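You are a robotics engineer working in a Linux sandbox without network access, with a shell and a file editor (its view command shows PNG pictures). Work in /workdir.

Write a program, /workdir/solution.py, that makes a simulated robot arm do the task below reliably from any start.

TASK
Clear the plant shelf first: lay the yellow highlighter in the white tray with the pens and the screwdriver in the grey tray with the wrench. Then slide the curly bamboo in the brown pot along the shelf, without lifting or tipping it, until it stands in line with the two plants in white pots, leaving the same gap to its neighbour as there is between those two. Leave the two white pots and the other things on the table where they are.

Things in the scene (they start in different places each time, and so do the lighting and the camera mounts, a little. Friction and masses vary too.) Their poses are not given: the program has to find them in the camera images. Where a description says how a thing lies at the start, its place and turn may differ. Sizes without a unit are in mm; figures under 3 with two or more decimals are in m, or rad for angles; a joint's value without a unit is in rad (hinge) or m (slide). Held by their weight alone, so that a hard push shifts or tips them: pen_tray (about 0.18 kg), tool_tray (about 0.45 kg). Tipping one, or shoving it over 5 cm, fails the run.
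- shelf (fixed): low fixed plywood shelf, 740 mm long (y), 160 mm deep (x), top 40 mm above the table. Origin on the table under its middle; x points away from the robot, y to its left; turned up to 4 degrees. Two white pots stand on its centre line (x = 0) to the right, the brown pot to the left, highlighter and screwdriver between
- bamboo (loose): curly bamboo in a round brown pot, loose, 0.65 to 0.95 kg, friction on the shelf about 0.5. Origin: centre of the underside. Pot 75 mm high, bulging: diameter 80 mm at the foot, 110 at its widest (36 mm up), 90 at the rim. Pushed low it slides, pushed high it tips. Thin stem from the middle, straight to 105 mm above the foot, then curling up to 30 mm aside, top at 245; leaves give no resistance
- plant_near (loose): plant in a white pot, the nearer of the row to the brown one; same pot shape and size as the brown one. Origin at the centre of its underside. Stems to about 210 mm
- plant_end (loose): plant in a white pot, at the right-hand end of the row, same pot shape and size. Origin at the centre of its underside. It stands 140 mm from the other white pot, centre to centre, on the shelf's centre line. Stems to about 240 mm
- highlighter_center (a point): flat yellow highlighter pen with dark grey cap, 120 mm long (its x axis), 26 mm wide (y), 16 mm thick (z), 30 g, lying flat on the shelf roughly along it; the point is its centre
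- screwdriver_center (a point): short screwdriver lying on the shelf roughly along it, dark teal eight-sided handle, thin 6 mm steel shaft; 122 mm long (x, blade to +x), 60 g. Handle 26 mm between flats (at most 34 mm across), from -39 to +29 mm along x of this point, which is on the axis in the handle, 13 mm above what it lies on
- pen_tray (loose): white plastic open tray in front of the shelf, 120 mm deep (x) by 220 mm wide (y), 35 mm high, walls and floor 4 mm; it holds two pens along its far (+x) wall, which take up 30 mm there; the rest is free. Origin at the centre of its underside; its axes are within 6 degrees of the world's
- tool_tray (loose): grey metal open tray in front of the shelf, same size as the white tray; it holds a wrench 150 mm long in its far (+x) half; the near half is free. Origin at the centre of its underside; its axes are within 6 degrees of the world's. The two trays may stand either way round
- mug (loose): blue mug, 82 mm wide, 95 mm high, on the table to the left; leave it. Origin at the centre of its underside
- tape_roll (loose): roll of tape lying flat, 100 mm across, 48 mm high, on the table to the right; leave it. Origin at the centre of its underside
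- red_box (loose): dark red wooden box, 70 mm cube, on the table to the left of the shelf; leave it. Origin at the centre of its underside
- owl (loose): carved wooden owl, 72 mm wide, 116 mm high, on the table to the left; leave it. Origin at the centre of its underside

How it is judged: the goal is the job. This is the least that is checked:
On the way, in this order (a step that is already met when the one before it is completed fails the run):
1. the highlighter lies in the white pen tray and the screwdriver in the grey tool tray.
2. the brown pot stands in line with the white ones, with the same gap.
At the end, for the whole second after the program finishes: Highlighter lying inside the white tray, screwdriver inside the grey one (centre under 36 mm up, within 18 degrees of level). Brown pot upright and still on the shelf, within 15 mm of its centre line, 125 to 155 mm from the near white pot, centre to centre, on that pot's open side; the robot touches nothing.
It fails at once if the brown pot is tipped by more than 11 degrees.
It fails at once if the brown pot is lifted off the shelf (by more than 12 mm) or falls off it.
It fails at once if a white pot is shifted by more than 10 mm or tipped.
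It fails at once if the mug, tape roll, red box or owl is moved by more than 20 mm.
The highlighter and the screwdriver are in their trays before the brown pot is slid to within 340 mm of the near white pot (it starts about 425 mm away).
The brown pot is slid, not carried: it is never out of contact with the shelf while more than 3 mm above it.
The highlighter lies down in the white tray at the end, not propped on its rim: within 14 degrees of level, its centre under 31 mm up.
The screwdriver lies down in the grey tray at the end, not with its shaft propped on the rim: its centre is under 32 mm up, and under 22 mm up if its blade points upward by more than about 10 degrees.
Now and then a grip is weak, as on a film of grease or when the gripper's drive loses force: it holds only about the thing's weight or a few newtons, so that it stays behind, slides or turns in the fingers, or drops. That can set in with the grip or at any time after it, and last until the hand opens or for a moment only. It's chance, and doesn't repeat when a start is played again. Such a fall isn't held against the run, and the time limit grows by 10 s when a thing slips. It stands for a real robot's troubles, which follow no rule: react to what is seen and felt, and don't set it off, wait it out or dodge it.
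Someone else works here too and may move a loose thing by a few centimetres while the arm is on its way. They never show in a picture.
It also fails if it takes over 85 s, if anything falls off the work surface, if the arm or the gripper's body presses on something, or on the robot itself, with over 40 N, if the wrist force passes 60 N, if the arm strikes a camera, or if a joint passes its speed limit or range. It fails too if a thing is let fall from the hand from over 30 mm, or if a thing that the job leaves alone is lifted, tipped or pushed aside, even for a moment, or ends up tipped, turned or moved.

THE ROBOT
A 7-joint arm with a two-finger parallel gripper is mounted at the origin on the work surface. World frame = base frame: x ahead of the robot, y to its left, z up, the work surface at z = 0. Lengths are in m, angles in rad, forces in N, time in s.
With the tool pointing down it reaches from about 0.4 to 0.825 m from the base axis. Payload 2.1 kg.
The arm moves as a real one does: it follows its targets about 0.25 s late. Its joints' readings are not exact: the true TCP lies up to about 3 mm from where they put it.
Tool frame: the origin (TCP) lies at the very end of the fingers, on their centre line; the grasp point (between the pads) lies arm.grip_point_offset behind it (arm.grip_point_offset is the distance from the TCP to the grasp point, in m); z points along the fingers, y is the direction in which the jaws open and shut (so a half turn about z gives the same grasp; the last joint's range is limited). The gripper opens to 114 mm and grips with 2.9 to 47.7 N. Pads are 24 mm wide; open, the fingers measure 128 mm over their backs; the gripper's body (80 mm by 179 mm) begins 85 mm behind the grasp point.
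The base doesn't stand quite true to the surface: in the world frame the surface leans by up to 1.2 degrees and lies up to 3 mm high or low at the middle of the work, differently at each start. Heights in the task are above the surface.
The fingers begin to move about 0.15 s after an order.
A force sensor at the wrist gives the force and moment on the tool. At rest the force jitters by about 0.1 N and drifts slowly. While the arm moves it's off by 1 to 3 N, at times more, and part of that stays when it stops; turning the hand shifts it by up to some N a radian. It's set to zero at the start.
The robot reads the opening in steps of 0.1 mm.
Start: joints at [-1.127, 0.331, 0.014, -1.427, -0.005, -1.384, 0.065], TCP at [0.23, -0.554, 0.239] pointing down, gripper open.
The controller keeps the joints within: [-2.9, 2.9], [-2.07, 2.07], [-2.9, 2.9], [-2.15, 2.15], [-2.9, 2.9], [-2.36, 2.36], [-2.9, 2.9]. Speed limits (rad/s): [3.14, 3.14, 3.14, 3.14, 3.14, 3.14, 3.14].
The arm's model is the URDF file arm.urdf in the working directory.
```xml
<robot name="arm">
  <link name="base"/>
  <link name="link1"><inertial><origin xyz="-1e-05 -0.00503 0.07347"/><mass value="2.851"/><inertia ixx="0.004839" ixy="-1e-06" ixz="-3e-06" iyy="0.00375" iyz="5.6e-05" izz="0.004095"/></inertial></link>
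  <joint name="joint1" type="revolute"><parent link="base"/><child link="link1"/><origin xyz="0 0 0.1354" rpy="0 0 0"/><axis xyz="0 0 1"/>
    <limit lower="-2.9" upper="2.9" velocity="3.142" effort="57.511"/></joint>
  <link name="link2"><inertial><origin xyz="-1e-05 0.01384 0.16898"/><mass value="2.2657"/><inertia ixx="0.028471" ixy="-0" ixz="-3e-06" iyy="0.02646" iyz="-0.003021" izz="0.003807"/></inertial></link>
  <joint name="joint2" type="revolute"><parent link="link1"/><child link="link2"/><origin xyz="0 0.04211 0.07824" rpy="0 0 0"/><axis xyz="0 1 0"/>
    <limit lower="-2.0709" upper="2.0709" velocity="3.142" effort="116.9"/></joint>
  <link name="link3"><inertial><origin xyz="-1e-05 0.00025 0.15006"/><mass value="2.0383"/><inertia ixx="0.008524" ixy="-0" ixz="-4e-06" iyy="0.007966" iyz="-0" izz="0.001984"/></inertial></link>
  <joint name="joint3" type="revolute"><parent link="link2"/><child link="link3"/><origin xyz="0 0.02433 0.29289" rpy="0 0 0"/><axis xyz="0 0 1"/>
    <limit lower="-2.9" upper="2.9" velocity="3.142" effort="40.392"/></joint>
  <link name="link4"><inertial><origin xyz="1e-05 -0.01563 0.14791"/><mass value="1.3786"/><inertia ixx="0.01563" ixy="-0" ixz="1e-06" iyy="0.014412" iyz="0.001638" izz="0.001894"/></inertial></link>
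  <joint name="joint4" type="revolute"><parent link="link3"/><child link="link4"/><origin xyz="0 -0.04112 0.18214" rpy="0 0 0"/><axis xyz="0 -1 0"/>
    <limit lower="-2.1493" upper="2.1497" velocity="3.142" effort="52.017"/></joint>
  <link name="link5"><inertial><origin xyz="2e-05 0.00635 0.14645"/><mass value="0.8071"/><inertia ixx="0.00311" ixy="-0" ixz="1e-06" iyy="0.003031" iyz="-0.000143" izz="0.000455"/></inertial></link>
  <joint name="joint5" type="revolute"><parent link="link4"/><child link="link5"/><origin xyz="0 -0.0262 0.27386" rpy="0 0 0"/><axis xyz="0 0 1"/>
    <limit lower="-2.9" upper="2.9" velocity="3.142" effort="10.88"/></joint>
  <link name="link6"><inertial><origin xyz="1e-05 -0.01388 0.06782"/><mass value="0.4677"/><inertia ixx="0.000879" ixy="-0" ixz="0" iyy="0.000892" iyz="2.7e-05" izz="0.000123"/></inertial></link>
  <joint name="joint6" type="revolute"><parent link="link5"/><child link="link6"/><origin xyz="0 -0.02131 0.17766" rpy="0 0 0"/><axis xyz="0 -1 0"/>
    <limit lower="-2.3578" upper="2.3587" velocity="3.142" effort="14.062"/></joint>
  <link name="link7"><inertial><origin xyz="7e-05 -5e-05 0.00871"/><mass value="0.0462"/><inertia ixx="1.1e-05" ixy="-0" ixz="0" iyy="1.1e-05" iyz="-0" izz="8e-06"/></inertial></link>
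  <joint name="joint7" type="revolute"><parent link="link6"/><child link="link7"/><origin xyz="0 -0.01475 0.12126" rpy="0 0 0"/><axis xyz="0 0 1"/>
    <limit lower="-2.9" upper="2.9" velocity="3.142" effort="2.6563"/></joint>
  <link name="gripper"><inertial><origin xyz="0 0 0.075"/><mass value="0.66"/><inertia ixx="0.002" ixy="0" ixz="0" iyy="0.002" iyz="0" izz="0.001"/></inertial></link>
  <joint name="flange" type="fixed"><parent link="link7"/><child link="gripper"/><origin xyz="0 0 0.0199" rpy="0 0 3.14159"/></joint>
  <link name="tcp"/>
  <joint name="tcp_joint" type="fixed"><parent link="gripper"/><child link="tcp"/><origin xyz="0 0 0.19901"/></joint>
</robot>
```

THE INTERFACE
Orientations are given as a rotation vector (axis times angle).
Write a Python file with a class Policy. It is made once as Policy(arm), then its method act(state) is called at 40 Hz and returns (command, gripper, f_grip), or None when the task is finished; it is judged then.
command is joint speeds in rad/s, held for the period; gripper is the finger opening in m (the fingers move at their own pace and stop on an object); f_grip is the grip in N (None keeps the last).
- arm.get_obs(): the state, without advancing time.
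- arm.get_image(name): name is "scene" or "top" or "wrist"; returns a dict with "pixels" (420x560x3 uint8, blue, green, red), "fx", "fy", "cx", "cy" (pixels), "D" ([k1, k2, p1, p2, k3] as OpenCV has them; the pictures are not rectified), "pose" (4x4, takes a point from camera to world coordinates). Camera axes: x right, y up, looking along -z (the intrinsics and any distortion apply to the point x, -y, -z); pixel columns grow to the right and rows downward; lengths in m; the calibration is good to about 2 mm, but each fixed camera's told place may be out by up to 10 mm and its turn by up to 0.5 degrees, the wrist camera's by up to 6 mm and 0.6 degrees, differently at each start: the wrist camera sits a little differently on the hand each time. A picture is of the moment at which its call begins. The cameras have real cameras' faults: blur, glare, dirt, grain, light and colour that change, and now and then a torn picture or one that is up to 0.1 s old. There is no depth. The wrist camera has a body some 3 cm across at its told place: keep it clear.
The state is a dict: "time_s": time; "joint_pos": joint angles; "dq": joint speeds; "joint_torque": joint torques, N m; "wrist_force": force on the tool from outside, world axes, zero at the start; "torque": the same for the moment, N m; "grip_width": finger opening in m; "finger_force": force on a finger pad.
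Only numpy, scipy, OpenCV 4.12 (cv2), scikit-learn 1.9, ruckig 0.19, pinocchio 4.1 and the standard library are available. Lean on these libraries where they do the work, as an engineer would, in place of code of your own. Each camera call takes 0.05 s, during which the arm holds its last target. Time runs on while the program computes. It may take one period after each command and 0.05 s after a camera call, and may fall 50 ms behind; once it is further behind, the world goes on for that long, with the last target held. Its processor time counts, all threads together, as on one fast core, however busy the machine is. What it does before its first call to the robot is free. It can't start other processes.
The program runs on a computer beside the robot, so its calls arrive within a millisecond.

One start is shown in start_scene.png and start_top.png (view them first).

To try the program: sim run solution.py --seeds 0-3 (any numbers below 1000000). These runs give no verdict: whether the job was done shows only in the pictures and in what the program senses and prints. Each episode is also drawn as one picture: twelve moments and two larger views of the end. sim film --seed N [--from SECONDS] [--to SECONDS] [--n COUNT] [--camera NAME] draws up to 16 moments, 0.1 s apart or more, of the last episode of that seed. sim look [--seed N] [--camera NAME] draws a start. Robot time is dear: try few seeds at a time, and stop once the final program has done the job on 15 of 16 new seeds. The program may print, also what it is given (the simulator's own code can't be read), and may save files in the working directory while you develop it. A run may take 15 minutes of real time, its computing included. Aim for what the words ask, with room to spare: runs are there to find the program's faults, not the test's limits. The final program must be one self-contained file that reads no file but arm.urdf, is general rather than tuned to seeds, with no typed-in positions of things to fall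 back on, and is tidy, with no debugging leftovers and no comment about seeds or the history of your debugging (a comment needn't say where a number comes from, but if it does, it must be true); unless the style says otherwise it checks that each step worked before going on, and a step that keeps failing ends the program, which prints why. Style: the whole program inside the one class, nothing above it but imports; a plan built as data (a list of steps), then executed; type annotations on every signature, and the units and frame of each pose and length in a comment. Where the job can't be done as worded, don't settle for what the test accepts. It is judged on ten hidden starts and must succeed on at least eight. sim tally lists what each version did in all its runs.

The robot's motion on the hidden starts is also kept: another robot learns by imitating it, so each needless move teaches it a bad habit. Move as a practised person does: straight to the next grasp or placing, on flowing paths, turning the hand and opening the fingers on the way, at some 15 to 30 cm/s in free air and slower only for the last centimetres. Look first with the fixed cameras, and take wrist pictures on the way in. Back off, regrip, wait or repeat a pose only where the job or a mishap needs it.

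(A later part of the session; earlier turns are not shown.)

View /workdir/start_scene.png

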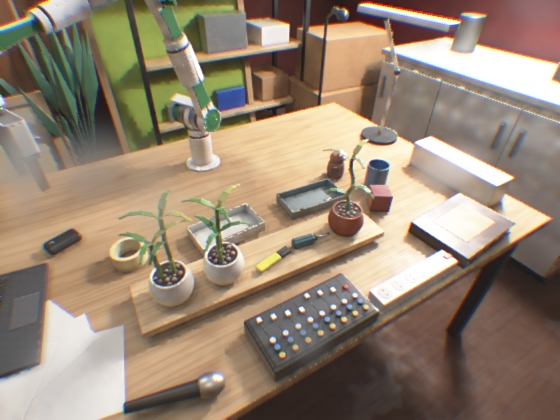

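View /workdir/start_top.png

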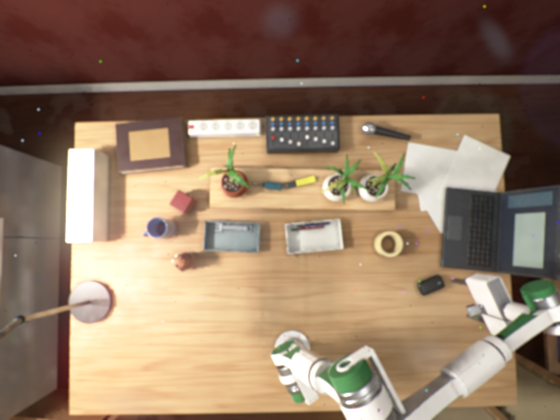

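```bash
cd /workdir; python - <<'E'
s=open('solution.py').read()
head=s[:s.index('    def forward(')]
head=head.replace('''        soil = self.Part(lathe([(0.075, 0.040)], 24), (0, 0, -2.0), 16)
''','''        soil = lathe([(0.074, 0.040)], 24)
''').replace('[self.Part(pot, (6, 0, -6), 40), soil]','[self.Part(pot, (6, 0, -6), 40), self.Part(soil, (0, 0, -2), 16)]').replace('[self.Part(pot, (0, -5, 5), 40), soil]','[self.Part(pot, (0, -5, 5), 40), self.Part(soil, (0, 4, -4), 16)]')
head=head.replace('''        self.last_look = state["time_s"]
''','''        self.state = self.arm.get_obs()
        self.next_look = state["time_s"] + self.LOOK_EVERY
''')
a=head.index('        self.generator = ');b=head.index('    def act(')
head=head[:a]+'''        self.generator = ruckig.Ruckig(5, self.PERIOD)
        self.path, self.path_out = ruckig.InputParameter(5), ruckig.OutputParameter(5)
        self.path.max_acceleration = [0.8, 0.8, 0.8, 2.5, 2.5]  # m/s^2 and rad/s^2, as a hand pose
        self.path.max_jerk = [6.0, 6.0, 6.0, 15.0, 15.0]
        self.joints = np.zeros(7)  # rad, the controller's present target
        self.clock = self.next_look = 0.0  # s: the time the path has reached; the next picture
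        self.opening, self.grip = self.WIDE, self.GRIP
        self.forces: list[np.ndarray] = []  # N, world, one reading per period

        self.poses: dict[str, np.ndarray] = {}  # thing's pose, world
        self.glimpses: dict[str, np.ndarray] = {}  # thing's pose, world, in the last wrist picture
        self.sighted: dict[str, float] = {}  # s, when each pose was last confirmed
        self.scene_xy: dict[str, np.ndarray] = {}  # m, world as the scene camera has it
        self.scene_errors: dict[str, np.ndarray] = {}  # m, world x and y: wrist minus scene camera
        self.touches: list[np.ndarray] = []  # m, world: the table's plane under each touch of the shelf
        self.plane = np.zeros(3)  # table height (m) amid the work area, slopes along world x and y
        self.hold: Policy.Hold | None = None
        self.strayed: set[str] = set()  # items that no longer lie as they were first found
        self.lost: set[str] = set()  # items that must be searched for
        self.program = self.execute()

'''+head[b:]
head=head.replace('''    PERIOD = 0.025''','''    @dataclass
    class Hold:
        """How an item sits in the fingers."""
        item: str
        lean: float  # rad, the hand's lean when it was picked up
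        facing: float  # +1 if the item's x points to the back of the hand, else -1
        rise: float  # m, the item's centre above the TCP
        slide: float = 0.0  # m, the item's centre toward the back of the hand from the TCP
        pitch: float = 0.0  # rad, the item's pitch in the world

    PERIOD = 0.025''')
head=head.replace("LOOK_EVERY = 0.25","LOOK_EVERY = 0.225").replace("    OPEN, CRADLE = 0.066, 0.066  # m, finger opening to pick and to push","    WIDE, OPEN = 0.110, 0.066  # m, finger opening to search; to pick and to cradle the pot")
head=head.replace("    MIN_SCORE =","""    SLOW_ZONE = 0.012  # m above the expected contact, where a descent slows to a touch
    POT_TOLERANCE = 0.008  # m, miss of the bamboo's place that is put right
    MIN_SCORE =""")
head=head.replace("from scipy.spatial.transform import Rotation\n","")
body='''    def track(self, name: str) -> None:
        """Refines a thing's pose from the wrist; a jump counts only once a second picture bears it out."""
        found = self.locate(self.look("wrist"), name, self.poses[name], 0.057)
        if found.seen < 0.6 or found.score < self.MIN_SCORE:
            return
        earlier = (self.poses[name], self.glimpses.get(name, self.poses[name]))
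        self.glimpses[name] = found.pose
        if min(np.hypot(*(found.pose - pose)[:2]) for pose in earlier) < 0.007:
            self.poses[name], self.sighted[name] = found.pose, self.state["time_s"]
        else:
            self.next_look -= self.LOOK_EVERY / 2

    def track_in_hand(self, view: View) -> None:
        """Measures how far the held item has slid and swung between the pads."""
        hold, hand = self.hold, self.hand_pose(view.tcp)
        back = self.heading(hand[3] + np.pi / 2)
        guess = np.r_[hand[:2] + hold.slide * back, hand[2] + hold.rise, hand[3] + hold.facing * np.pi / 2, 0]
        found = self.match(view, hold.item, [guess + [0, 0, 0, 0, pitch] for pitch in np.linspace(-1.5, 1.5, 21)],
                           0.006 + 0.02 * abs(back), 0.002)
        if found.score > self.MIN_SCORE:
            hold.slide, hold.pitch = float((found.pose[:2] - hand[:2]) @ back), float(found.pose[4])

    def find_anywhere(self, item: str, views: Sequence[View]) -> bool:
        """Looks for a stray item at any yaw, on the shelf or below it, flat or propped up."""
        yaws = np.arange(24) * np.pi / 12
        fits = []
        for view, floor in product(views, (self.TRAY_WALL, self.SHELF_TOP)):
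            here = view.tcp[:2, 3]
            guess = np.r_[here, self.table(here) + floor + self.AXIS_HEIGHT[item], 0, 0]
            fit = self.match(view, item, self.turned(guess, yaws), (0.18, 0.18), 0.004)
            for _ in range(2):
                ray = (fit.pose[:3] - view.eye) / (fit.pose[2] - view.eye[2])
                nearby = [fit.pose + np.r_[rise * ray, turn, pitch] for rise, turn, pitch
                          in product((0, -0.008, 0.008), (0, -0.06, 0.06), (0, -0.15, 0.15))]
                fit = self.match(view, item, nearby, (0.006, 0.006), 0.0015)
            fits.append(fit)
        best = max(fits, key=lambda fit: fit.score)
        if best.score < self.MIN_SCORE:
            return False
        self.poses[item], self.sighted[item] = best.pose, self.state["time_s"]
        return True

    # ---------------------------------------------------------------- geometry

    @staticmethod
    def heading(angle: float) -> np.ndarray:
        return np.array([np.cos(angle), np.sin(angle)])

    def forward(self, joints: np.ndarray) -> np.ndarray:
        """4x4, tool to world."""
        pin.framesForwardKinematics(self.model, self.data, np.asarray(joints))
        return self.data.oMf[self.tcp_id].homogeneous.copy()

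    @staticmethod
    def hand_axes(hand: np.ndarray) -> np.ndarray:
        """3x3, tool to world."""
        return pin.rpy.rpyToMatrix(-hand[4], 0.0, hand[3]) @ np.array([[0, -1, 0], [-1, 0, 0], [0, 0, -1]])

    @staticmethod
    def hand_pose(tcp: np.ndarray) -> np.ndarray:
        return np.r_[tcp[:3, 3], np.arctan2(-tcp[1, 1], -tcp[0, 1]), np.arctan2(tcp[2, 0], -tcp[2, 2])]

    def actual(self) -> np.ndarray:
        """The hand pose by the joint readings."""
        return self.hand_pose(self.forward(self.state["joint_pos"]))

    def planned(self) -> np.ndarray:
        """The hand pose last ordered, which the arm follows late."""
        return np.array(self.path.current_position)

    def table(self, xy: np.ndarray) -> float:
        """World height of the table at a world point."""
        return float(self.plane @ np.r_[1, xy[:2] - np.mean(self.WORK_AREA, axis=1)])

    def note_touch(self, hand: np.ndarray) -> None:
        """Refits the table's plane to one more touch of the shelf, unless a finger met something else."""
        point = hand[:3] - [0, 0, self.SHELF_TOP + self.PAD_HALF * abs(np.sin(hand[4]))]
        if abs(point[2] - self.table(point)) > (0.005 if self.touches else 0.010):
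            return
        self.touches.append(point)
        felt = np.array(self.touches)
        rows = np.c_[np.ones(len(felt)), felt[:, :2] - np.mean(self.WORK_AREA, axis=1)] / 0.0005
        self.plane = np.linalg.solve(rows.T @ rows + np.diag(np.array([0.004, 0.012, 0.012]) ** -2),
                                     rows.T @ felt[:, 2] / 0.0005)

    def in_tray(self, tray: str, points: np.ndarray) -> np.ndarray:
        """World x and y points in a tray's frame."""
        pose = self.poses[tray]
        return (points - pose[:2]) @ np.column_stack([self.heading(pose[3]), self.heading(pose[3] + np.pi / 2)])

    def off_shelf(self, points: np.ndarray) -> np.ndarray:
        """Distance of world x and y points from the shelf's nearer long edge; negative over the shelf."""
        near = self.poses["plant_near"][:2]
        along = (near - self.poses["plant_end"][:2]) / self.POT_SPACING
        return np.abs((points - near) @ [along[1], -along[0]]) - self.SHELF_DEPTH / 2

    def is_stowed(self, item: str) -> bool:
        """Whether an item lies on its tray's free floor with both ends inside the walls."""
        tray, pose = self.TRAY_OF[item], self.poses[item]
        ends = pose[:2] + np.outer(self.ENDS[item], self.heading(pose[3])) * np.cos(pose[4])
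        inside = np.all(np.abs(self.in_tray(tray, ends)) < self.TRAY_SIZE[:2] / 2 - self.TRAY_WALL)
        return bool(inside and abs(pose[4]) < 0.2 and self.in_tray(tray, pose[:2])[0] < self.FREE_UP_TO[tray])

    def clearance(self, hand: np.ndarray) -> float:
        """Least level distance from the hand and its camera to the pots and their stems."""
        # m, tool frame
        body = list(product((-0.04, 0.04), (-0.09, -0.045, 0, 0.045, 0.09), (-0.096, -0.19)))
        fingers = list(product((-self.PAD_HALF, self.PAD_HALF), (-0.04, 0.04), (0,)))
        camera = list(product((0.093,), (-0.007, 0.023), (-0.178,)))
        points = np.array(body + fingers + camera) @ self.hand_axes(hand).T + hand[:3]
        height = points[:, 2] - self.SHELF_TOP
        girth = np.select([height < 0.085, height < 0.265], [self.POT_RADIUS, 0.038], -1.0)
        return min((np.linalg.norm(points[:, :2] - self.poses[pot][:2], axis=1) - girth).min() for pot in self.POTS)

    def detour(self, goal: np.ndarray) -> np.ndarray | None:
        """A hand pose in front of the shelf to pass through, if the straight way brushes a plant."""
        start = self.planned()
        margin = min(0.035, self.clearance(start), self.clearance(goal)) - 0.005

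        def is_clear(a: np.ndarray, b: np.ndarray) -> bool:
            return all(self.clearance(hand) > margin for hand in np.linspace(a, b, 14))

        if is_clear(start, goal):
            return None
        via = max(start, goal, key=lambda hand: hand[0]).copy()
        via[2] = max((start[2] + goal[2]) / 2, self.CARRY + 0.02)
        for _ in range(8):
            via[0] -= 0.03
            if is_clear(start, via) and is_clear(via, goal):
                break
        return via

    def grasp(self, item: str) -> tuple[np.ndarray, float]:
        """The hand pose and opening (m) that put the fingertips beside an item, level with its underside."""
        pose = self.poses[item]
        least_yaw = max(-np.pi / 2, np.arctan2(pose[1], pose[0]) - 1.2)  # keeps the last joint in range
        yaw = least_yaw + (pose[3] - np.pi / 2 - least_yaw) % np.pi
        across, back = self.heading(yaw), self.heading(yaw + np.pi / 2)
        gaps = [self.finger_gap(pose[:2], side * across, back) if item in self.strayed else self.OPEN / 2
                for side in (1, -1)]
        hand = np.r_[pose[:2] + across * (gaps[0] - gaps[1]) / 2, pose[2] - self.AXIS_HEIGHT[item], yaw, 0]
        options = [hand + [0, 0, self.PAD_HALF * abs(np.sin(lean)), 0, lean]
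                   for lean in sorted(np.linspace(-0.35, 0.35, 15), key=abs)]
        return max(options, key=lambda option: min(self.clearance(option), 0.022)), sum(gaps)

    def finger_gap(self, centre: np.ndarray, outward: np.ndarray, along: np.ndarray) -> float:
        """How far out from an item's centre (world x and y) a finger best comes down, between any walls."""
        def room(gap: float) -> float:
            tip = centre + np.array([(gap + thick) * outward + wide * along
                                     for thick, wide in product((0, 0.008), (-self.PAD_HALF, 0, self.PAD_HALF))])
            walls = [-np.sign(self.beyond_walls(tray, centre)) * -self.beyond_walls(tray, tip)
                     for tray in self.TRAY_OF.values()]
            if self.off_shelf(centre) > 0:
                walls.append(self.off_shelf(tip))
            return min(np.min(walls) - self.TRAY_WALL / 2, gap - 0.014)

        return max(np.linspace(0.017, self.OPEN / 2, 9), key=room)

    def beyond_walls(self, tray: str, points: np.ndarray) -> np.ndarray:
        """Distance of world x and y points from a tray's walls; negative inside."""
        return (np.abs(self.in_tray(tray, points)) - (self.TRAY_SIZE[:2] - self.TRAY_WALL) / 2).max(axis=-1)

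    def laying(self, pitch: float) -> np.ndarray:
        """The hand pose that has the held item, at this pitch, with its low end down on the tray's floor."""
        hold = self.hold
        tray = self.poses[self.TRAY_OF[hold.item]]
        ends = np.array(self.ENDS[hold.item]) + hold.facing * hold.slide  # m from the TCP, item's x
        low_end = ends[1] if pitch > 0 else ends[0]
        along = hold.facing * (low_end * (1 - np.cos(pitch)) - ends.mean())
        xy = (tray[:2] + self.LAY_AT[self.TRAY_OF[hold.item]] * self.heading(tray[3])
              + along * self.heading(tray[3] + np.pi / 2))
        z = self.table(xy) + self.TRAY_WALL + self.AXIS_HEIGHT[hold.item] - hold.rise + low_end * np.sin(pitch)
        return np.r_[xy, z, tray[3], hold.lean]

    def row_place(self) -> np.ndarray:
        """Where the bamboo belongs: world x and y as the scene camera has them."""
        return 2 * self.scene_xy["plant_near"] - self.scene_xy["plant_end"]

    # ------------------------------------------------------------------ motion

    def tick(self, goal: np.ndarray, speed: float, sink: float | None = None, lead: int = 0) -> Command:
        """Advances the path toward a hand pose and returns the order for this period.

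        With `sink` (m/s) the height goes at its own pace. `lead` runs the path that many periods
        ahead, to bridge the pause of a camera call.
        """
        way = np.abs(goal[:3] - self.planned()[:3]) * [1, 1, sink is None]
        limits = speed * np.maximum(way / (np.linalg.norm(way) + 1e-9), 0.35)
        self.path.max_velocity = [*limits[:2], sink or limits[2], 1.2, 0.8]
        self.path.synchronization = ruckig.Synchronization.No if sink else ruckig.Synchronization.Time
        self.path.target_position = list(goal)
        horizon = self.state["time_s"] + (1 + lead) * self.PERIOD
        self.clock = max(self.clock, horizon - 2 * self.PERIOD)
        while self.clock < horizon - self.PERIOD / 2:
            self.generator.update(self.path, self.path_out)
            self.path_out.pass_to_input(self.path)
            self.clock += self.PERIOD
        return self.steer(self.planned())

    def steer(self, hand: np.ndarray) -> Command:
        """Joint speeds toward a hand pose. Where the elbow runs out of range, the hand rolls a little."""
        joints, axes = self.joints.copy(), self.hand_axes(hand)
        weights = np.array([1, 1, 1, 0.1, 0.02, 0.1])  # position first, the turn about world y last
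        for _ in range(2):
            tcp = self.forward(joints)
            error = np.r_[hand[:3] - tcp[:3, 3], pin.log3(axes @ tcp[:3, :3].T)]
            jacobian = pin.computeFrameJacobian(self.model, self.data, joints, self.tcp_id, pin.LOCAL_WORLD_ALIGNED)
            joints += lsq_linear(np.vstack([weights[:, None] * jacobian, 0.1 * np.eye(7)[2]]),
                                 np.r_[weights * error, -0.001 * joints[2]],  # the upper arm stays untwisted
                                 (-self.JOINT_RANGE - joints, self.JOINT_RANGE - joints), "bvls").x
        speeds = (joints - self.joints) / self.PERIOD
        speeds /= max(1.0, np.abs(speeds).max() / self.JOINT_SPEED)
        self.joints += speeds * self.PERIOD
        return speeds, self.opening, self.grip

    def halt(self, hand: np.ndarray) -> None:
        """Restarts the path, at rest, from a hand pose."""
        self.path.current_position = list(hand)
        self.path.current_velocity = self.path.current_acceleration = [0.0] * 5

    def check_hand(self) -> None:
        if np.linalg.norm(self.state["wrist_force"]) > self.BUMP_FORCE:
            self.halt(self.actual())
            raise self.Mishap("the hand ran into something")
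        if self.hold and self.state["grip_width"] < 0.003:
            item, self.hold = self.hold.item, None
            self.lost.add(item)
            raise self.Mishap(f"the {item} slipped out of the fingers")

    def move(self, goal: Callable[[], np.ndarray], speed: float, within: float = 0.0005,
             watch: Callable[[], None] | None = None, sink: float | None = None) -> Motion:
        """Heads for a hand pose that `watch` may revise, and hands over `within` (m) short of it."""
        while np.linalg.norm(((target := goal()) - self.planned()) * [1, 1, 1, 0.1, 0.1]) > within:
            self.check_hand()
            due = watch is not None and self.state["time_s"] + self.PERIOD >= self.next_look
            yield self.tick(target, speed, sink, lead=int(due))
            if due:
                watch()

    def wait(self, done: Callable[[], bool], limit: float) -> Motion:
        """Keeps the target until `done`, for at most `limit` seconds."""
        deadline, target = self.state["time_s"] + limit, self.planned()
        while not done() and self.state["time_s"] < deadline:
            yield self.tick(target, self.TOUCH_SPEED)

    def arrive(self, within: float = 0.0015) -> Motion:
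        yield from self.wait(lambda: np.linalg.norm((self.actual() - self.planned())[:3]) < within, 0.8)

    def skirt_plants(self, goal: np.ndarray, watch: Callable[[], None] | None = None) -> Motion:
        via = self.detour(goal)
        if via is not None:
            yield from self.move(lambda: via, self.FREE_SPEED, 0.055, watch)

    def withdraw(self, height: float, within: float) -> Motion:
        """Draws the hand back along its fingers to `height` (m) above the table."""
        goal = self.planned()
        fingers = self.hand_axes(goal)[:, 2]
        goal[:3] += fingers / fingers[2] * max(self.table(goal) + height - goal[2], 0)
        for _ in range(8 if np.linalg.norm(self.state["wrist_force"]) > self.BUMP_FORCE / 2 else 0):
            yield self.tick(goal, self.FREE_SPEED)
        yield from self.move(lambda: goal, self.FREE_SPEED, within)

    def approach(self, name: str, contact: Callable[[], np.ndarray], slow_zone: float,
                 watch: Callable[[], None]) -> Motion:
        """Swoops to `slow_zone` (m) above a contact pose, sinking only while over a thing that is in sight."""
        def hover() -> np.ndarray:
            return contact() + [0, 0, self.HOVER, 0, 0]

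        def funnel() -> np.ndarray:
            goal, unseen = contact(), self.state["time_s"] - self.sighted.get(name, 0.0)
            if min(unseen, self.state["time_s"] - arrival) > 1.5:
                raise self.Mishap(f"the {name} is not where it was")
            miss = np.linalg.norm((goal - self.planned()) * [1, 1, 0, 0.06, 0]) + (unseen > 0.8)
            goal[2] += np.clip(slow_zone + 3 * (miss - 0.008), slow_zone, self.HOVER)
            return goal

        def watch_when_near() -> None:
            if np.hypot(*(self.actual() - self.poses[name])[:2]) < 0.22:
                watch()
            else:
                self.next_look = self.state["time_s"] + self.LOOK_EVERY

        yield from self.skirt_plants(hover(), watch_when_near)
        yield from self.move(hover, self.FREE_SPEED, 0.05, watch_when_near)
        arrival = self.state["time_s"]
        yield from self.move(funnel, self.FREE_SPEED, 0.004, watch, self.DESCENT_SPEED)
        self.scene_errors.setdefault(name, self.poses[name][:2] - self.scene_xy[name])

    def touch(self, name: str, contact: Callable[[], np.ndarray], depth: float) -> Generator[Command, None, bool]:
        """Sinks until something is felt, or to `depth` (m) past a contact pose; says whether it was felt."""
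        bottom, heights = contact()[2] - depth, [self.actual()[2]]
        goal, deadline = np.r_[contact()[:2], bottom - 0.008, contact()[3:]], self.state["time_s"] + 4.0
        while heights[-1] > bottom and self.state["time_s"] < deadline:
            yield self.tick(goal, self.DESCENT_SPEED, self.TOUCH_SPEED)
            self.check_hand()
            heights.append(self.actual()[2])
            rise = self.forces[-1][2] - np.median(self.forces[-20:-3], axis=0)[2]
            stalled = heights[-2] - heights[-1] < 0.6 * self.TOUCH_SPEED * self.PERIOD
            if rise > self.TOUCH_FORCE * (1 if stalled else 3):
                self.halt(np.r_[goal[:2], heights[-1] + 0.0015, goal[3:]])
                return True
        self.halt(np.r_[goal[:2], heights[-1], goal[3:]])
        return False

    # ------------------------------------------------------------------- steps

    def survey(self) -> Motion:
        views = [self.look("scene", 3), self.look("top", 3)]
        self.find_pots(views)
        self.find_items(views)
        self.find_trays(views)
        self.scene_errors["plant_near"] = self.poses["plant_near"][:2] - self.scene_xy["plant_near"]
        yield np.zeros(7), self.opening, self.grip
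        # The arm has settled on the controller's target by now, so its readings give that target.
        self.joints = np.array(self.state["joint_pos"])
        self.halt(self.actual())

    def search(self, item: str) -> Motion:
        """Finds an item that got away: from where the hand is, then from higher up over its way."""
        self.opening = self.OPEN
        self.strayed.add(item)
        here, tray = self.actual(), self.poses[self.TRAY_OF[item]]
        stations = [np.r_[here[:2], self.CARRY, self.planned()[3:]]]
        stations += [np.r_[xy, self.LOOKOUT + 0.06, 0, 0] for xy in (here[:2], self.poses[item][:2], tray[:2])]
        for station in stations:
            yield from self.move(lambda: station, self.FREE_SPEED)
            yield from self.arrive(0.004)
            if self.find_anywhere(item, [self.look("wrist")]):
                self.lost.discard(item)
                return
            self.opening = self.WIDE
        raise self.Mishap(f"the {item} is nowhere in sight")

    def pick(self, item: str) -> Motion:
        if item in self.lost:
            yield from self.search(item)
        if self.hold or self.is_stowed(item):
            return
        hand, self.opening = self.grasp(item)
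        self.grip = self.GRIP

        def watch() -> None:
            nonlocal hand
            self.track(item)
            hand, self.opening = self.grasp(item)

        self.lost.add(item)  # until it is in the fingers
        among_walls = item in self.strayed and self.off_shelf(hand[:2]) > 0
        slow_zone = max(self.SLOW_ZONE, among_walls * (self.table(hand) + self.SHELF_TOP + 0.008 - hand[2]))
        yield from self.approach(item, lambda: hand.copy(), slow_zone, watch)
        felt = yield from self.touch(item, lambda: hand.copy(), self.SLOW_ZONE)
        if self.actual()[2] > hand[2] + 0.02:
            raise self.Mishap(f"a finger landed on something beside the {item}")
        if felt and item not in self.strayed:
            self.note_touch(self.actual())
        self.opening = 0.0
        yield from self.wait(lambda: self.state["finger_force"] > 0.6 * self.GRIP or self.state["grip_width"] < 0.01, 0.9)
        if not 0.012 < self.state["grip_width"] < 0.040:
            self.opening = self.OPEN
            yield from self.wait(lambda: False, 0.3)
            raise self.Mishap(f"the fingers closed to {self.state['grip_width'] * 1000:.0f} mm, not on the {item}")
        self.lost.discard(item)
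        floor = self.planned()[2] - 0.0015 - self.PAD_HALF * abs(np.sin(hand[4]))
        rise = (floor + self.AXIS_HEIGHT[item] if felt else self.poses[item][2]) - self.planned()[2]
        self.hold = self.Hold(item, hand[4], np.sign(np.sin(self.poses[item][3] - hand[3])), rise)
        yield from self.withdraw(self.CARRY, 0.04)

    def lay(self, item: str) -> Motion:
        if not self.hold:
            return
        tray = self.TRAY_OF[item]

        def contact() -> np.ndarray:
            return self.laying(self.hold.pitch if abs(self.hold.pitch) > 0.2 else 0.0)

        def watch() -> None:
            self.track_in_hand(self.track(tray))

        yield from self.approach(tray, contact, self.SLOW_ZONE, watch)
        if abs(self.hold.pitch) > 0.2:
            # Stand the low end on the floor and let the item swing level between slack pads.
            yield from self.move(contact, 2 * self.TOUCH_SPEED)
            self.grip = self.LIGHT_GRIP
            for pitch in np.linspace(self.hold.pitch, 0, 6)[1:-1]:
                yield from self.move(lambda: self.laying(pitch), 2 * self.TOUCH_SPEED, 0.005)
        flat = self.laying(0.0)
        yield from self.touch(tray, lambda: flat.copy(), self.SLOW_ZONE)
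        if self.actual()[2] > flat[2] + 0.018:
            self.grip = self.GRIP
            raise self.Mishap(f"the {item} did not get down into the {tray}")
        hold, self.hold = self.hold, None
        xy = flat[:2] + hold.slide * self.heading(flat[3] + np.pi / 2)
        self.poses[item] = np.r_[xy, self.actual()[2] + hold.rise, flat[3] + hold.facing * np.pi / 2, 0]
        self.lost.add(item)  # until it is seen in the tray
        width = self.state["grip_width"]
        self.opening = max(width, 0.026) + 0.014
        yield from self.wait(lambda: self.state["grip_width"] > width + 0.005, 0.8)
        yield from self.withdraw(self.CARRY, 0.035)
        self.opening = self.OPEN
        found = self.locate(self.look("wrist"), item, self.poses[item], 0.03)
        self.poses[item] = found.pose
        if found.score < self.MIN_SCORE or not self.is_stowed(item):
            raise self.Mishap(f"the {item} is not seen lying in the {tray}")
        self.lost.discard(item)

    def spot_bamboo(self, reach: float, frames: int = 1) -> View | None:
        """Updates the bamboo's place from the scene camera; returns the view if it showed the pot."""
        view = self.look("scene", frames)
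        found = self.locate(view, "bamboo", np.r_[self.scene_xy["bamboo"], self.SHELF_TOP, 0, 0], reach)
        if found.score < 0.7 * self.MIN_SCORE:
            return None
        self.scene_xy["bamboo"] = found.pose[:2]
        self.poses["bamboo"][:2] = found.pose[:2] + np.median(list(self.scene_errors.values()), axis=0)
        return view

    def slide(self) -> Motion:
        """Pushes the pot low down, cradled between the open fingertips, with the hand leaning off the stem."""
        # m, from the pot's centre back to the TCP when both fingertips touch it
        seat = np.sqrt(self.POT_RADIUS ** 2 - self.OPEN ** 2 / 4) + self.PAD_HALF * np.cos(self.PUSH_LEAN)
        offsets: list[np.ndarray] = []  # m, world x and y: the TCP less the scene camera's pot

        def pushing(xy: np.ndarray, yaw: float, lift: float = 0.0) -> np.ndarray:
            return np.r_[xy, self.table(xy) + self.SHELF_TOP + self.PUSH_HEIGHT + lift, yaw, self.PUSH_LEAN]

        def behind(gap: float, lift: float = 0.0) -> np.ndarray:
            back = self.scene_xy["bamboo"] - self.row_place()
            yaw = np.arctan2(-back[0], back[1])
            if abs(yaw) > 0.9:
                raise self.Mishap("the bamboo is beside or past its place, where a push can't bring it back")
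            return pushing(self.poses["bamboo"][:2] + (seat + gap) * self.heading(yaw + np.pi / 2), yaw, lift)

        def watch() -> None:
            self.spot_bamboo(0.06)

        def watch_push() -> None:
            self.scene_xy["bamboo"] = self.actual()[:2] - offsets[-1]
            view = self.spot_bamboo(0.03)
            if view and np.hypot(*(view.tcp[:2, 3] - start[:2])) > 0.03:
                offsets.append(view.tcp[:2, 3] - self.scene_xy["bamboo"])

        self.opening, self.grip = self.OPEN, self.GRIP
        if not self.spot_bamboo(0.09):
            raise self.Mishap("the scene camera does not show the bamboo")
        if np.hypot(*(self.row_place() - self.scene_xy["bamboo"])) < self.POT_TOLERANCE:
            return
        yield from self.skirt_plants(behind(0.035, 0.04), watch)
        yield from self.move(lambda: behind(0.035, 0.04), self.FREE_SPEED, 0.035, watch)
        yield from self.move(lambda: behind(0.018), self.DESCENT_SPEED, 0.008, watch)
        start = behind(0.0)
        offsets.append(start[:2] - self.scene_xy["bamboo"])
        nudge = behind(-min(0.015, np.hypot(*(self.row_place() - self.scene_xy["bamboo"]))))
        yield from self.move(lambda: nudge, self.PUSH_SPEED / 2, 0.008)
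        yield from self.move(lambda: pushing(self.row_place() + np.median(offsets[-5:], axis=0), start[3]),
                             self.PUSH_SPEED, watch=watch_push)
        yield from self.arrive(0.001)
        yield from self.withdraw(self.CARRY, 0.0005)
        if not self.spot_bamboo(0.03, 3):
            raise self.Mishap("the scene camera does not show the bamboo")
        miss = np.hypot(*(self.row_place() - self.scene_xy["bamboo"]))
        if miss > self.POT_TOLERANCE:
            raise self.Mishap(f"the bamboo stands {miss * 1000:.0f} mm from its place")
        print(f"The bamboo stands {miss * 1000:.1f} mm from its place.")

    # -------------------------------------------------------------------- plan

    def plan(self) -> list[Step]:
        """The item nearer to the hand is cleared first, and the pot is slid last."""
        steps = []
        for item in sorted(self.TRAY_OF, key=lambda name: np.hypot(*(self.poses[name] - self.actual())[:2])):
            steps += [self.Step(f"pick up the {item}", self.pick, (item,)),
                      self.Step(f"lay the {item} in the {self.TRAY_OF[item]}", self.lay, (item,), back=1)]
        return steps + [self.Step("slide the bamboo into the row", self.slide)]

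    def run(self, steps: Sequence[Step]) -> Generator[Command, None, bool]:
        """Carries out the steps, each of which checks its own outcome; says whether all of them worked."""
        failures, index = [0] * len(steps), 0
        while index < len(steps):
            step = steps[index]
            try:
                yield from step.action(*step.args)
                index += 1
            except self.Mishap as mishap:
                failures[index] += 1
                print(f"{self.state['time_s']:.1f} s: could not {step.name}: {mishap}.")
                if failures[index] >= self.TRIES:
                    print(f"Giving up after {self.TRIES} tries to {step.name}.")
                    return False
                index -= step.back
        return True

    def execute(self) -> Motion:
        if (yield from self.run([self.Step("survey the table", self.survey)])) and (yield from self.run(self.plan())):
            print("The shelf is cleared and the bamboo is in line.")
'''
body=body.replace('''    def track(self, name: str) -> None:''','''    def track(self, name: str, view: View) -> None:''').replace('self.locate(self.look("wrist"), name, self.poses[name], 0.057)','self.locate(view, name, self.poses[name], 0.057)').replace('self.track(item)\n','self.track(item, self.look("wrist"))\n').replace('''            self.track_in_hand(self.track(tray))''','''            view = self.look("wrist")
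            self.track(tray, view)
            self.track_in_hand(view)''')
body=body.replace('''        if item in self.lost:
            yield from self.search(item)
''','''        if item in self.lost:
            yield from self.withdraw(self.CARRY, 0.04)
            yield from self.search(item)
''').replace('''        tray = self.TRAY_OF[item]

        def contact''','''        tray = self.TRAY_OF[item]
        yield from self.withdraw(self.CARRY, 0.04)

        def contact''').replace('''rise)
        yield from self.withdraw(self.CARRY, 0.04)
''','''rise)
''').replace('''        self.opening, self.grip = self.OPEN, self.GRIP
        if not''','''        self.opening, self.grip = self.OPEN, self.GRIP
        yield from self.withdraw(self.CARRY, 0.04)
        if not''').replace('-np.sign(self.beyond_walls(tray, centre)) * -self.beyond_walls','np.sign(self.beyond_walls(tray, centre)) * self.beyond_walls')
open('solution.py','w').write(head+body)
E
cat > dbg.txt <<'E'


import pickle, time, os
Base = Policy
class Policy(Base):
    def __init__(s, arm):
        super().__init__(arm); s.L=[]; s.V=[]; s.M=[]
    def look(s, cam, frames=1):
        v=super().look(cam,frames); v.cam=cam; v.t=s.state['time_s']; v.i=len(s.V); s.V.append(v); return v
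    def locate(s, v, name, g, r):
        m=super().locate(v,name,g,r); s.M.append((v.i,name,m.pose.copy(),m.score,m.seen,'loc')); return m
    def track_in_hand(s, v):
        super().track_in_hand(v); h=s.hold; s.M.append((v.i,h.item,np.array([h.slide,h.pitch,h.rise,h.lean,h.facing]),0,0,'hand'))
    def find_anywhere(s,item,*a):
        r=super().find_anywhere(item,*a); s.M.append((len(s.V)-1,item,s.poses[item].copy(),float(r),0,'any')); return r
    def act(s, st):
        t=time.process_time()
        try: r=super().act(st)
        except Exception:
            import traceback; traceback.print_exc(); print(traceback.format_exc()); r=None
        g=s.program; names=[]
        while g is not None and hasattr(g,'gi_code'): names.append(g.gi_code.co_name); g=g.gi_yieldfrom
        s.L.append(dict(st=st,plan=s.planned(),act=s.hand_pose(s.forward(st['joint_pos'])),where='/'.join(names[2:]),cpu=time.process_time()-t,r=r))
        if r is None:
            a=dict(scene=s.arm.get_image('scene'),top=s.arm.get_image('top'))
            n=f'data/r_{time.time():.3f}_{os.getpid()}.pkl'
            pickle.dump(dict(L=s.L,V=[vars(v) for v in s.V],M=s.M,end=a,plane=s.plane,err=s.scene_errors,poses=s.poses,scene=s.scene_xy),open(n,'wb')); print(n)
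        return r
E
cat > an.py <<'E'
import sys,pickle,glob,numpy as np,cv2,types
from t1 import draw,Policy
np.set_printoptions(precision=3,suppress=True,linewidth=170)
f=sys.argv[1] if sys.argv[1].endswith('pkl') else sorted(glob.glob('data/r_*.pkl'))[int(sys.argv[1])]
R=pickle.load(open(f,'rb'));L=R['L'];mode=sys.argv[2]
if 'p' in mode:
    prev=None;seg=[]
    for i,l in enumerate(L+[dict(where='END')]):
        if l['where']!=prev and seg:
            F=np.array([x['st']['wrist_force'] for x in seg]);print(f"{seg[0]['st']['time_s']:6.2f} {prev:32s}",seg[-1]['act'],'Fmax',F[np.linalg.norm(F,axis=1).argmax()].round(1),'w',round(seg[-1]['st']['grip_width'],4),'ff',round(seg[-1]['st']['finger_force'],1),'cpu',round(max(x['cpu'] for x in seg),3));seg=[]
        prev=l['where'];seg.append(l)
    print(R['plane'],R['err'])
if 'm' in mode:
    for i,n,p,s,se,k in R['M']:
        v=R['V'][i];print(i,f"{v['t']:.2f}",v['cam'],k,n,p,f'{s:.2f} {se:.2f}','tcp',v['tcp'][:3,3])
if 'g' in mode:
    W=1800;img=np.full((900,W,3),255,np.uint8);t=np.array([l['st']['time_s'] for l in L]);A=np.array([l['act'] for l in L]);F=np.array([l['st']['wrist_force'] for l in L])
    sp=np.r_[0,np.linalg.norm(np.diff(A[:,:3],axis=0),axis=1)/np.diff(t)];X=t/t[-1]*(W-1)
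    def pl(y,y0,sc,c): cv2.polylines(img,[np.int32(np.c_[X,y0-y*sc])],False,c,1,cv2.LINE_AA);cv2.line(img,(0,y0),(W,y0),(200,200,200))
    for k in range(int(t[-1])+1): cv2.line(img,(int(k/t[-1]*W),0),(int(k/t[-1]*W),900),(235,235,235));cv2.putText(img,str(k),(int(k/t[-1]*W),890),0,.5,(0,0,0))
    for k in (.1,.2,.3): cv2.line(img,(0,int(280-k*700)),(W,int(280-k*700)),(220,220,220))
    pl(sp,280,700,(0,0,0));pl(A[:,2],280,700,(255,0,0));pl(np.array([l['st']['grip_width'] for l in L]),280,700,(0,160,0))
    for k,c in enumerate([(0,0,255),(0,160,0),(255,0,0)]): pl(F[:,k],430,8,c)
    cv2.polylines(img,[np.int32(np.c_[500-A[:,1]*800,1130-A[:,0]*850])],False,(0,0,0),1,cv2.LINE_AA)
    for n,p in R['poses'].items(): cv2.circle(img,(int(500-p[1]*800),int(1130-p[0]*850)),44 if n in Policy.POTS else 5,(0,0,255))
    cv2.polylines(img,[np.int32(np.c_[700+A[:,0]*1500,860-A[:,2]*1300])],False,(0,0,0),1,cv2.LINE_AA)
    cv2.imwrite('pics/g.png',img)
if 'w' in mode:
    P=Policy(None);out=[];t0,t1=(float(x) for x in sys.argv[3:5])
    for v in R['V']:
        if not t0<=v['t']<=t1: continue
        img=v['pixels'][...,:3].copy();img[v['pixels'][...,3]<128]//=2
        for i,n,p,s,se,k in R['M']:
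            if i==v['i'] and k!='hand': draw(P,types.SimpleNamespace(**v),{n:p},img);cv2.putText(img,f'{s:.2f}',(120,20),0,.7,(255,0,0),2)
        cv2.putText(img,f"{v['t']:.2f}",(5,20),0,.7,(255,0,0),2);out.append(cv2.resize(img,None,fx=.66,fy=.66,interpolation=cv2.INTER_AREA))
    out=out[::max(1,-(-len(out)//25))]
    while len(out)%5: out.append(out[0]*0)
    cv2.imwrite('pics/w.png',np.vstack([np.hstack(out[i:i+5]) for i in range(0,len(out),5)]))
E
cat solution.py dbg.txt > dev.py; sim run dev.py --seeds 0; python an.py -1 pmgw 0 14
```

```text
seed 0: ran (26.41 s, 0.11 s of it while the program computed)
  peaks (forces smoothed over 0.04 s; joint_speed as a share of its limit): {'wrist_N': 21.57, 'joint_speed': 0.33}
  printed:
    The bamboo stands 6.0 mm from its place.
    The shelf is cleared and the bamboo is in line.
    data/r_1799225010.536_4437.pkl
seed 0 drawn, picture: /workdir/pics/film_14_0.png
1 run
  0.00 survey                           [ 0.234 -0.553  0.236  0.395 -0.004] Fmax [0. 0. 0.] w 0.1136 ff 0.0 cpu 0.226
  0.43 pick/approach/skirt_plants/move  [ 0.469 -0.196  0.193  0.069  0.003] Fmax [1.9 0.8 0.3] w 0.066 ff 0.0 cpu 0.011
  2.46 pick/approach/move               [ 0.631 -0.099  0.095 -0.011  0.005] Fmax [ 2.4  0.2 -1.6] w 0.066 ff 0.0 cpu 0.019
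  3.51 pick/touch                       [ 0.632 -0.099  0.041 -0.029  0.006] Fmax [1.6 0.1 6.1] w 0.066 ff 3.8 cpu 0.001
  4.66 pick/wait                        [ 0.63  -0.099  0.041 -0.029  0.006] Fmax [ 1.4  0.1 10.1] w 0.0281 ff 0.3 cpu 0.001
  5.16 lay/withdraw/move                [ 0.631 -0.099  0.054 -0.029  0.006] Fmax [ 1.5 -0.7 -1. ] w 0.0259 ff 25.0 cpu 0.001
  5.58 lay/approach/skirt_plants/move   [ 0.631 -0.099  0.057 -0.029  0.006] Fmax [ 0.9 -0.5 -0.7] w 0.0259 ff 25.0 cpu 0.001
  5.61 lay/approach/move                [ 0.415 -0.152  0.06   0.073  0.007] Fmax [ 3.  -0.3  0.7] w 0.0259 ff 25.0 cpu 0.033
  7.13 lay/touch                        [ 0.412 -0.153  0.005  0.078  0.005] Fmax [ 1.3  2.  -0.6] w 0.0259 ff 25.0 cpu 0.001
  8.31 lay/wait                         [ 0.412 -0.154  0.004  0.078  0.005] Fmax [-2.6  2.5 24.2] w 0.0288 ff 3.7 cpu 0.001
  8.53 lay/withdraw/move                [ 0.41  -0.152  0.038  0.078  0.003] Fmax [-0.9  0.3  4.1] w 0.04 ff 0.0 cpu 0.001
  9.11 pick/approach/move               [0.659 0.015 0.086 0.139 0.006] Fmax [ 1.8 -1.   1.4] w 0.066 ff 0.0 cpu 0.024
 11.11 pick/touch                       [0.657 0.018 0.042 0.109 0.006] Fmax [1.  0.  8.3] w 0.066 ff 5.6 cpu 0.001
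 12.01 pick/wait                        [0.655 0.018 0.042 0.107 0.006] Fmax [0.7 0.  9.1] w 0.0281 ff 0.5 cpu 0.001
 12.51 lay/withdraw/move                [0.655 0.018 0.055 0.109 0.006] Fmax [ 0.9 -0.4 -1.5] w 0.026 ff 24.8 cpu 0.001
 12.93 lay/approach/skirt_plants/move   [0.657 0.018 0.09  0.109 0.006] Fmax [ 1.4 -1.  -1.1] w 0.026 ff 24.8 cpu 0.004
 13.16 lay/approach/move                [0.454 0.096 0.101 0.08  0.004] Fmax [ 3.4 -0.4 -0.3] w 0.026 ff 24.8 cpu 0.02
 14.26 lay/touch                        [0.409 0.122 0.008 0.067 0.   ] Fmax [0.4 0.6 8. ] w 0.026 ff 27.0 cpu 0.001
 17.23 lay/wait                         [0.408 0.122 0.008 0.076 0.002] Fmax [-0.1  0.7 19.4] w 0.0289 ff 3.5 cpu 0.001
 17.46 lay/withdraw/move                [0.406 0.121 0.041 0.069 0.004] Fmax [-3.  -0.3  7.4] w 0.04 ff 0.0 cpu 0.001
 18.03 slide/skirt_plants/move          [0.408 0.174 0.132 0.021 0.185] Fmax [ 1.7 -2.5 -0.6] w 0.066 ff 0.0 cpu 0.026
 18.83 slide/move                       [ 0.637 -0.049  0.071 -0.025  0.625] Fmax [ 1.7  0.9 -3.5] w 0.066 ff 0.9 cpu 0.013
 23.43 slide/arrive/wait                [ 0.636 -0.07   0.071 -0.025  0.624] Fmax [ 1.7  1.1 -3. ] w 0.066 ff 1.3 cpu 0.001
 24.23 slide/withdraw/move              [ 0.636 -0.048  0.105 -0.026  0.627] Fmax [ 1.9  0.9 -3.7] w 0.066 ff 0.0 cpu 0.001
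 24.86                                  [ 0.636 -0.045  0.108 -0.024  0.626] Fmax [ 1.8 -0.5 -1.5] w 0.066 ff 0.0 cpu 0.034
[0.001 0.003 0.008] {'plant_near': array([ 0.012, -0.001]), 'highlighter': array([0.017, 0.   ]), 'pen_tray': array([ 0.021, -0.007]), 'screwdriver': array([0.012, 0.001]), 'tool_tray': array([ 0.017, -0.009])}
0 0.15 scene loc bamboo [0.625 0.186 0.04  0.    0.   ] 0.49 1.00 tcp [ 0.234 -0.553  0.236]
1 0.30 top loc bamboo [0.65  0.175 0.04  0.    0.   ] 0.18 1.00 tcp [ 0.234 -0.553  0.236]
0 0.15 scene loc plant_near [ 0.614 -0.256  0.04   0.     0.   ] 0.53 1.00 tcp [ 0.234 -0.553  0.236]
1 0.30 top loc plant_near [ 0.634 -0.258  0.04   0.     0.   ] 0.62 1.00 tcp [ 0.234 -0.553  0.236]
0 0.15 scene loc plant_end [ 0.61  -0.399  0.04   0.     0.   ] 0.58 1.00 tcp [ 0.234 -0.553  0.236]
1 0.30 top loc plant_end [ 0.626 -0.395  0.04   0.     0.   ] 0.49 1.00 tcp [ 0.234 -0.553  0.236]
0 0.15 scene loc highlighter [ 0.615 -0.095  0.048  1.543  0.   ] 0.55 1.00 tcp [ 0.234 -0.553  0.236]
1 0.30 top loc highlighter [ 0.637 -0.101  0.048  1.543  0.   ] 0.67 1.00 tcp [ 0.234 -0.553  0.236]
0 0.15 scene loc screwdriver [0.644 0.022 0.053 1.637 0.   ] 0.51 1.00 tcp [ 0.234 -0.553  0.236]
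1 0.30 top loc screwdriver [0.665 0.014 0.053 1.665 0.   ] 0.58 1.00 tcp [ 0.234 -0.553  0.236]
0 0.15 scene loc tool_tray [0.407 0.158 0.    0.042 0.   ] 0.55 1.00 tcp [ 0.234 -0.553  0.236]
1 0.30 top loc tool_tray [0.433 0.144 0.    0.084 0.   ] 0.75 1.00 tcp [ 0.234 -0.553  0.236]
0 0.15 scene loc pen_tray [ 0.406 -0.142  0.     0.112  0.   ] 0.51 1.00 tcp [ 0.234 -0.553  0.236]
1 0.30 top loc pen_tray [ 0.433 -0.153  0.     0.084  0.   ] 0.75 1.00 tcp [ 0.234 -0.553  0.236]
2 2.38 wrist loc highlighter [ 0.634 -0.098  0.048  1.543  0.   ] 0.29 0.63 tcp [ 0.456 -0.22   0.198]
3 2.61 wrist loc highlighter [ 0.635 -0.093  0.048  1.515  0.   ] 0.36 0.72 tcp [ 0.485 -0.169  0.19 ]
4 2.73 wrist loc highlighter [ 0.634 -0.095  0.048  1.543  0.   ] 0.40 0.76 tcp [ 0.504 -0.142  0.186]
5 2.96 wrist loc highlighter [ 0.633 -0.096  0.048  1.571  0.   ] 0.37 0.63 tcp [ 0.545 -0.111  0.171]
6 3.21 wrist loc highlighter [ 0.633 -0.096  0.048  1.543  0.   ] 0.56 1.00 tcp [ 0.6   -0.1    0.142]
7 3.46 wrist loc highlighter [ 0.632 -0.095  0.048  1.543  0.   ] 0.58 1.00 tcp [ 0.627 -0.098  0.106]
8 5.66 wrist loc pen_tray [ 0.427 -0.15   0.     0.093  0.   ] 0.20 0.27 tcp [ 0.631 -0.099  0.06 ]
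8 5.66 wrist hand highlighter [0.    0.    0.006 0.    1.   ] 0.00 0.00 tcp [ 0.631 -0.099  0.06 ]
9 5.88 wrist loc pen_tray [ 0.428 -0.15   0.     0.093  0.   ] 0.23 0.31 tcp [ 0.631 -0.099  0.096]
9 5.88 wrist hand highlighter [0.    0.    0.006 0.    1.   ] 0.00 0.00 tcp [ 0.631 -0.099  0.096]
10 6.11 wrist loc pen_tray [ 0.427 -0.148  0.     0.079  0.   ] 0.27 0.38 tcp [ 0.616 -0.105  0.122]
10 6.11 wrist hand highlighter [0.    0.    0.006 0.    1.   ] 0.00 0.00 tcp [ 0.616 -0.105  0.122]
11 6.33 wrist loc pen_tray [ 0.428 -0.149  0.     0.079  0.   ] 0.33 0.47 tcp [ 0.57  -0.116  0.122]
11 6.33 wrist hand highlighter [0.    0.    0.006 0.    1.   ] 0.00 0.00 tcp [ 0.57  -0.116  0.122]
12 6.56 wrist loc pen_tray [ 0.427 -0.149  0.     0.079  0.   ] 0.46 0.61 tcp [ 0.511 -0.128  0.113]
12 6.56 wrist hand highlighter [0.    0.    0.006 0.    1.   ] 0.00 0.00 tcp [ 0.511 -0.128  0.113]
13 6.78 wrist loc pen_tray [ 0.427 -0.144  0.     0.065  0.   ] 0.41 0.66 tcp [ 0.456 -0.14   0.101]
13 6.78 wrist hand highlighter [0.    0.    0.006 0.    1.   ] 0.00 0.00 tcp [ 0.456 -0.14   0.101]
14 7.01 wrist loc pen_tray [ 0.427 -0.149  0.     0.079  0.   ] 0.50 0.62 tcp [ 0.422 -0.15   0.08 ]
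14 7.01 wrist hand highlighter [0.    0.    0.006 0.    1.   ] 0.00 0.00 tcp [ 0.422 -0.15   0.08 ]
15 9.16 wrist loc highlighter [ 0.415 -0.149  0.011  1.65   0.   ] 0.49 0.83 tcp [ 0.41  -0.152  0.043]
16 10.06 wrist loc screwdriver [0.662 0.02  0.053 1.569 0.   ] 0.15 0.27 tcp [ 0.512 -0.085  0.126]
17 10.28 wrist loc screwdriver [0.665 0.02  0.053 1.457 0.   ] 0.14 0.25 tcp [ 0.564 -0.053  0.125]
18 10.51 wrist loc screwdriver [0.657 0.017 0.053 1.737 0.   ] 0.33 0.67 tcp [ 0.614 -0.021  0.123]
19 10.73 wrist loc screwdriver [0.657 0.022 0.053 1.709 0.   ] 0.49 0.96 tcp [0.646 0.005 0.12 ]
20 10.96 wrist loc screwdriver [0.656 0.022 0.053 1.681 0.   ] 0.47 0.94 tcp [0.655 0.012 0.107]
21 13.68 wrist loc tool_tray [0.415 0.161 0.    0.083 0.   ] 0.20 0.27 tcp [0.596 0.032 0.126]
21 13.68 wrist hand screwdriver [0.    0.    0.011 0.    1.   ] 0.00 0.00 tcp [0.596 0.032 0.126]
22 13.91 wrist loc tool_tray [0.425 0.158 0.    0.083 0.   ] 0.27 0.39 tcp [0.541 0.055 0.118]
22 13.91 wrist hand screwdriver [0.    0.    0.011 0.    1.   ] 0.00 0.00 tcp [0.541 0.055 0.118]
23 14.13 wrist loc tool_tray [0.424 0.154 0.    0.097 0.   ] 0.34 0.56 tcp [0.488 0.08  0.109]
23 14.13 wrist hand screwdriver [0.    0.    0.011 0.    1.   ] 0.00 0.00 tcp [0.488 0.08  0.109]
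24 18.08 wrist loc screwdriver [0.41  0.126 0.019 1.696 0.   ] 0.34 0.77 tcp [0.405 0.121 0.046]
25 18.13 scene loc bamboo [0.626 0.186 0.04  0.    0.   ] 0.49 1.00 tcp [0.405 0.121 0.056]
26 18.38 scene loc bamboo [0.624 0.187 0.04  0.    0.   ] 0.50 1.00 tcp [0.407 0.121 0.098]
27 18.63 scene loc bamboo [0.625 0.186 0.04  0.    0.   ] 0.49 1.00 tcp [0.406 0.133 0.123]
28 18.88 scene loc bamboo [0.625 0.187 0.04  0.    0.   ] 0.48 1.00 tcp [0.408 0.179 0.133]
29 19.13 scene loc bamboo [0.625 0.187 0.04  0.    0.   ] 0.48 1.00 tcp [0.409 0.218 0.138]
30 19.38 scene loc bamboo [0.626 0.186 0.04  0.    0.   ] 0.50 1.00 tcp [0.426 0.24  0.137]
31 19.63 scene loc bamboo [0.626 0.186 0.04  0.    0.   ] 0.46 1.00 tcp [0.478 0.252 0.133]
32 19.88 scene loc bamboo [0.625 0.187 0.04  0.    0.   ] 0.50 1.00 tcp [0.544 0.259 0.128]
33 20.13 scene loc bamboo [0.625 0.187 0.04  0.    0.   ] 0.46 1.00 tcp [0.608 0.264 0.122]
34 20.88 scene loc bamboo [0.624 0.187 0.04  0.    0.   ] 0.45 1.00 tcp [0.646 0.242 0.074]
35 21.13 scene loc bamboo [0.624 0.185 0.04  0.    0.   ] 0.44 1.00 tcp [0.645 0.227 0.074]
36 21.38 scene loc bamboo [0.629 0.159 0.04  0.    0.   ] 0.44 1.00 tcp [0.645 0.202 0.074]
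37 21.63 scene loc bamboo [0.629 0.128 0.04  0.    0.   ] 0.43 1.00 tcp [0.644 0.171 0.074]
38 21.88 scene loc bamboo [0.627 0.097 0.04  0.    0.   ] 0.40 1.00 tcp [0.643 0.14  0.073]
39 22.13 scene loc bamboo [0.626 0.07  0.04  0.    0.   ] 0.44 1.00 tcp [0.642 0.11  0.073]
40 22.38 scene loc bamboo [0.625 0.035 0.04  0.    0.   ] 0.44 1.00 tcp [0.641 0.08  0.073]
41 22.63 scene loc bamboo [0.624 0.004 0.04  0.    0.   ] 0.46 1.00 tcp [0.64  0.05  0.073]
42 22.88 scene loc bamboo [ 0.623 -0.026  0.04   0.     0.   ] 0.43 1.00 tcp [0.639 0.02  0.072]
43 23.13 scene loc bamboo [ 0.624 -0.058  0.04   0.     0.   ] 0.47 1.00 tcp [ 0.638 -0.01   0.072]
44 23.38 scene loc bamboo [ 0.623 -0.089  0.04   0.     0.   ] 0.43 1.00 tcp [ 0.637 -0.04   0.072]
45 25.01 scene loc bamboo [ 0.619 -0.119  0.04   0.     0.   ] 0.45 1.00 tcp [ 0.636 -0.045  0.108]
```

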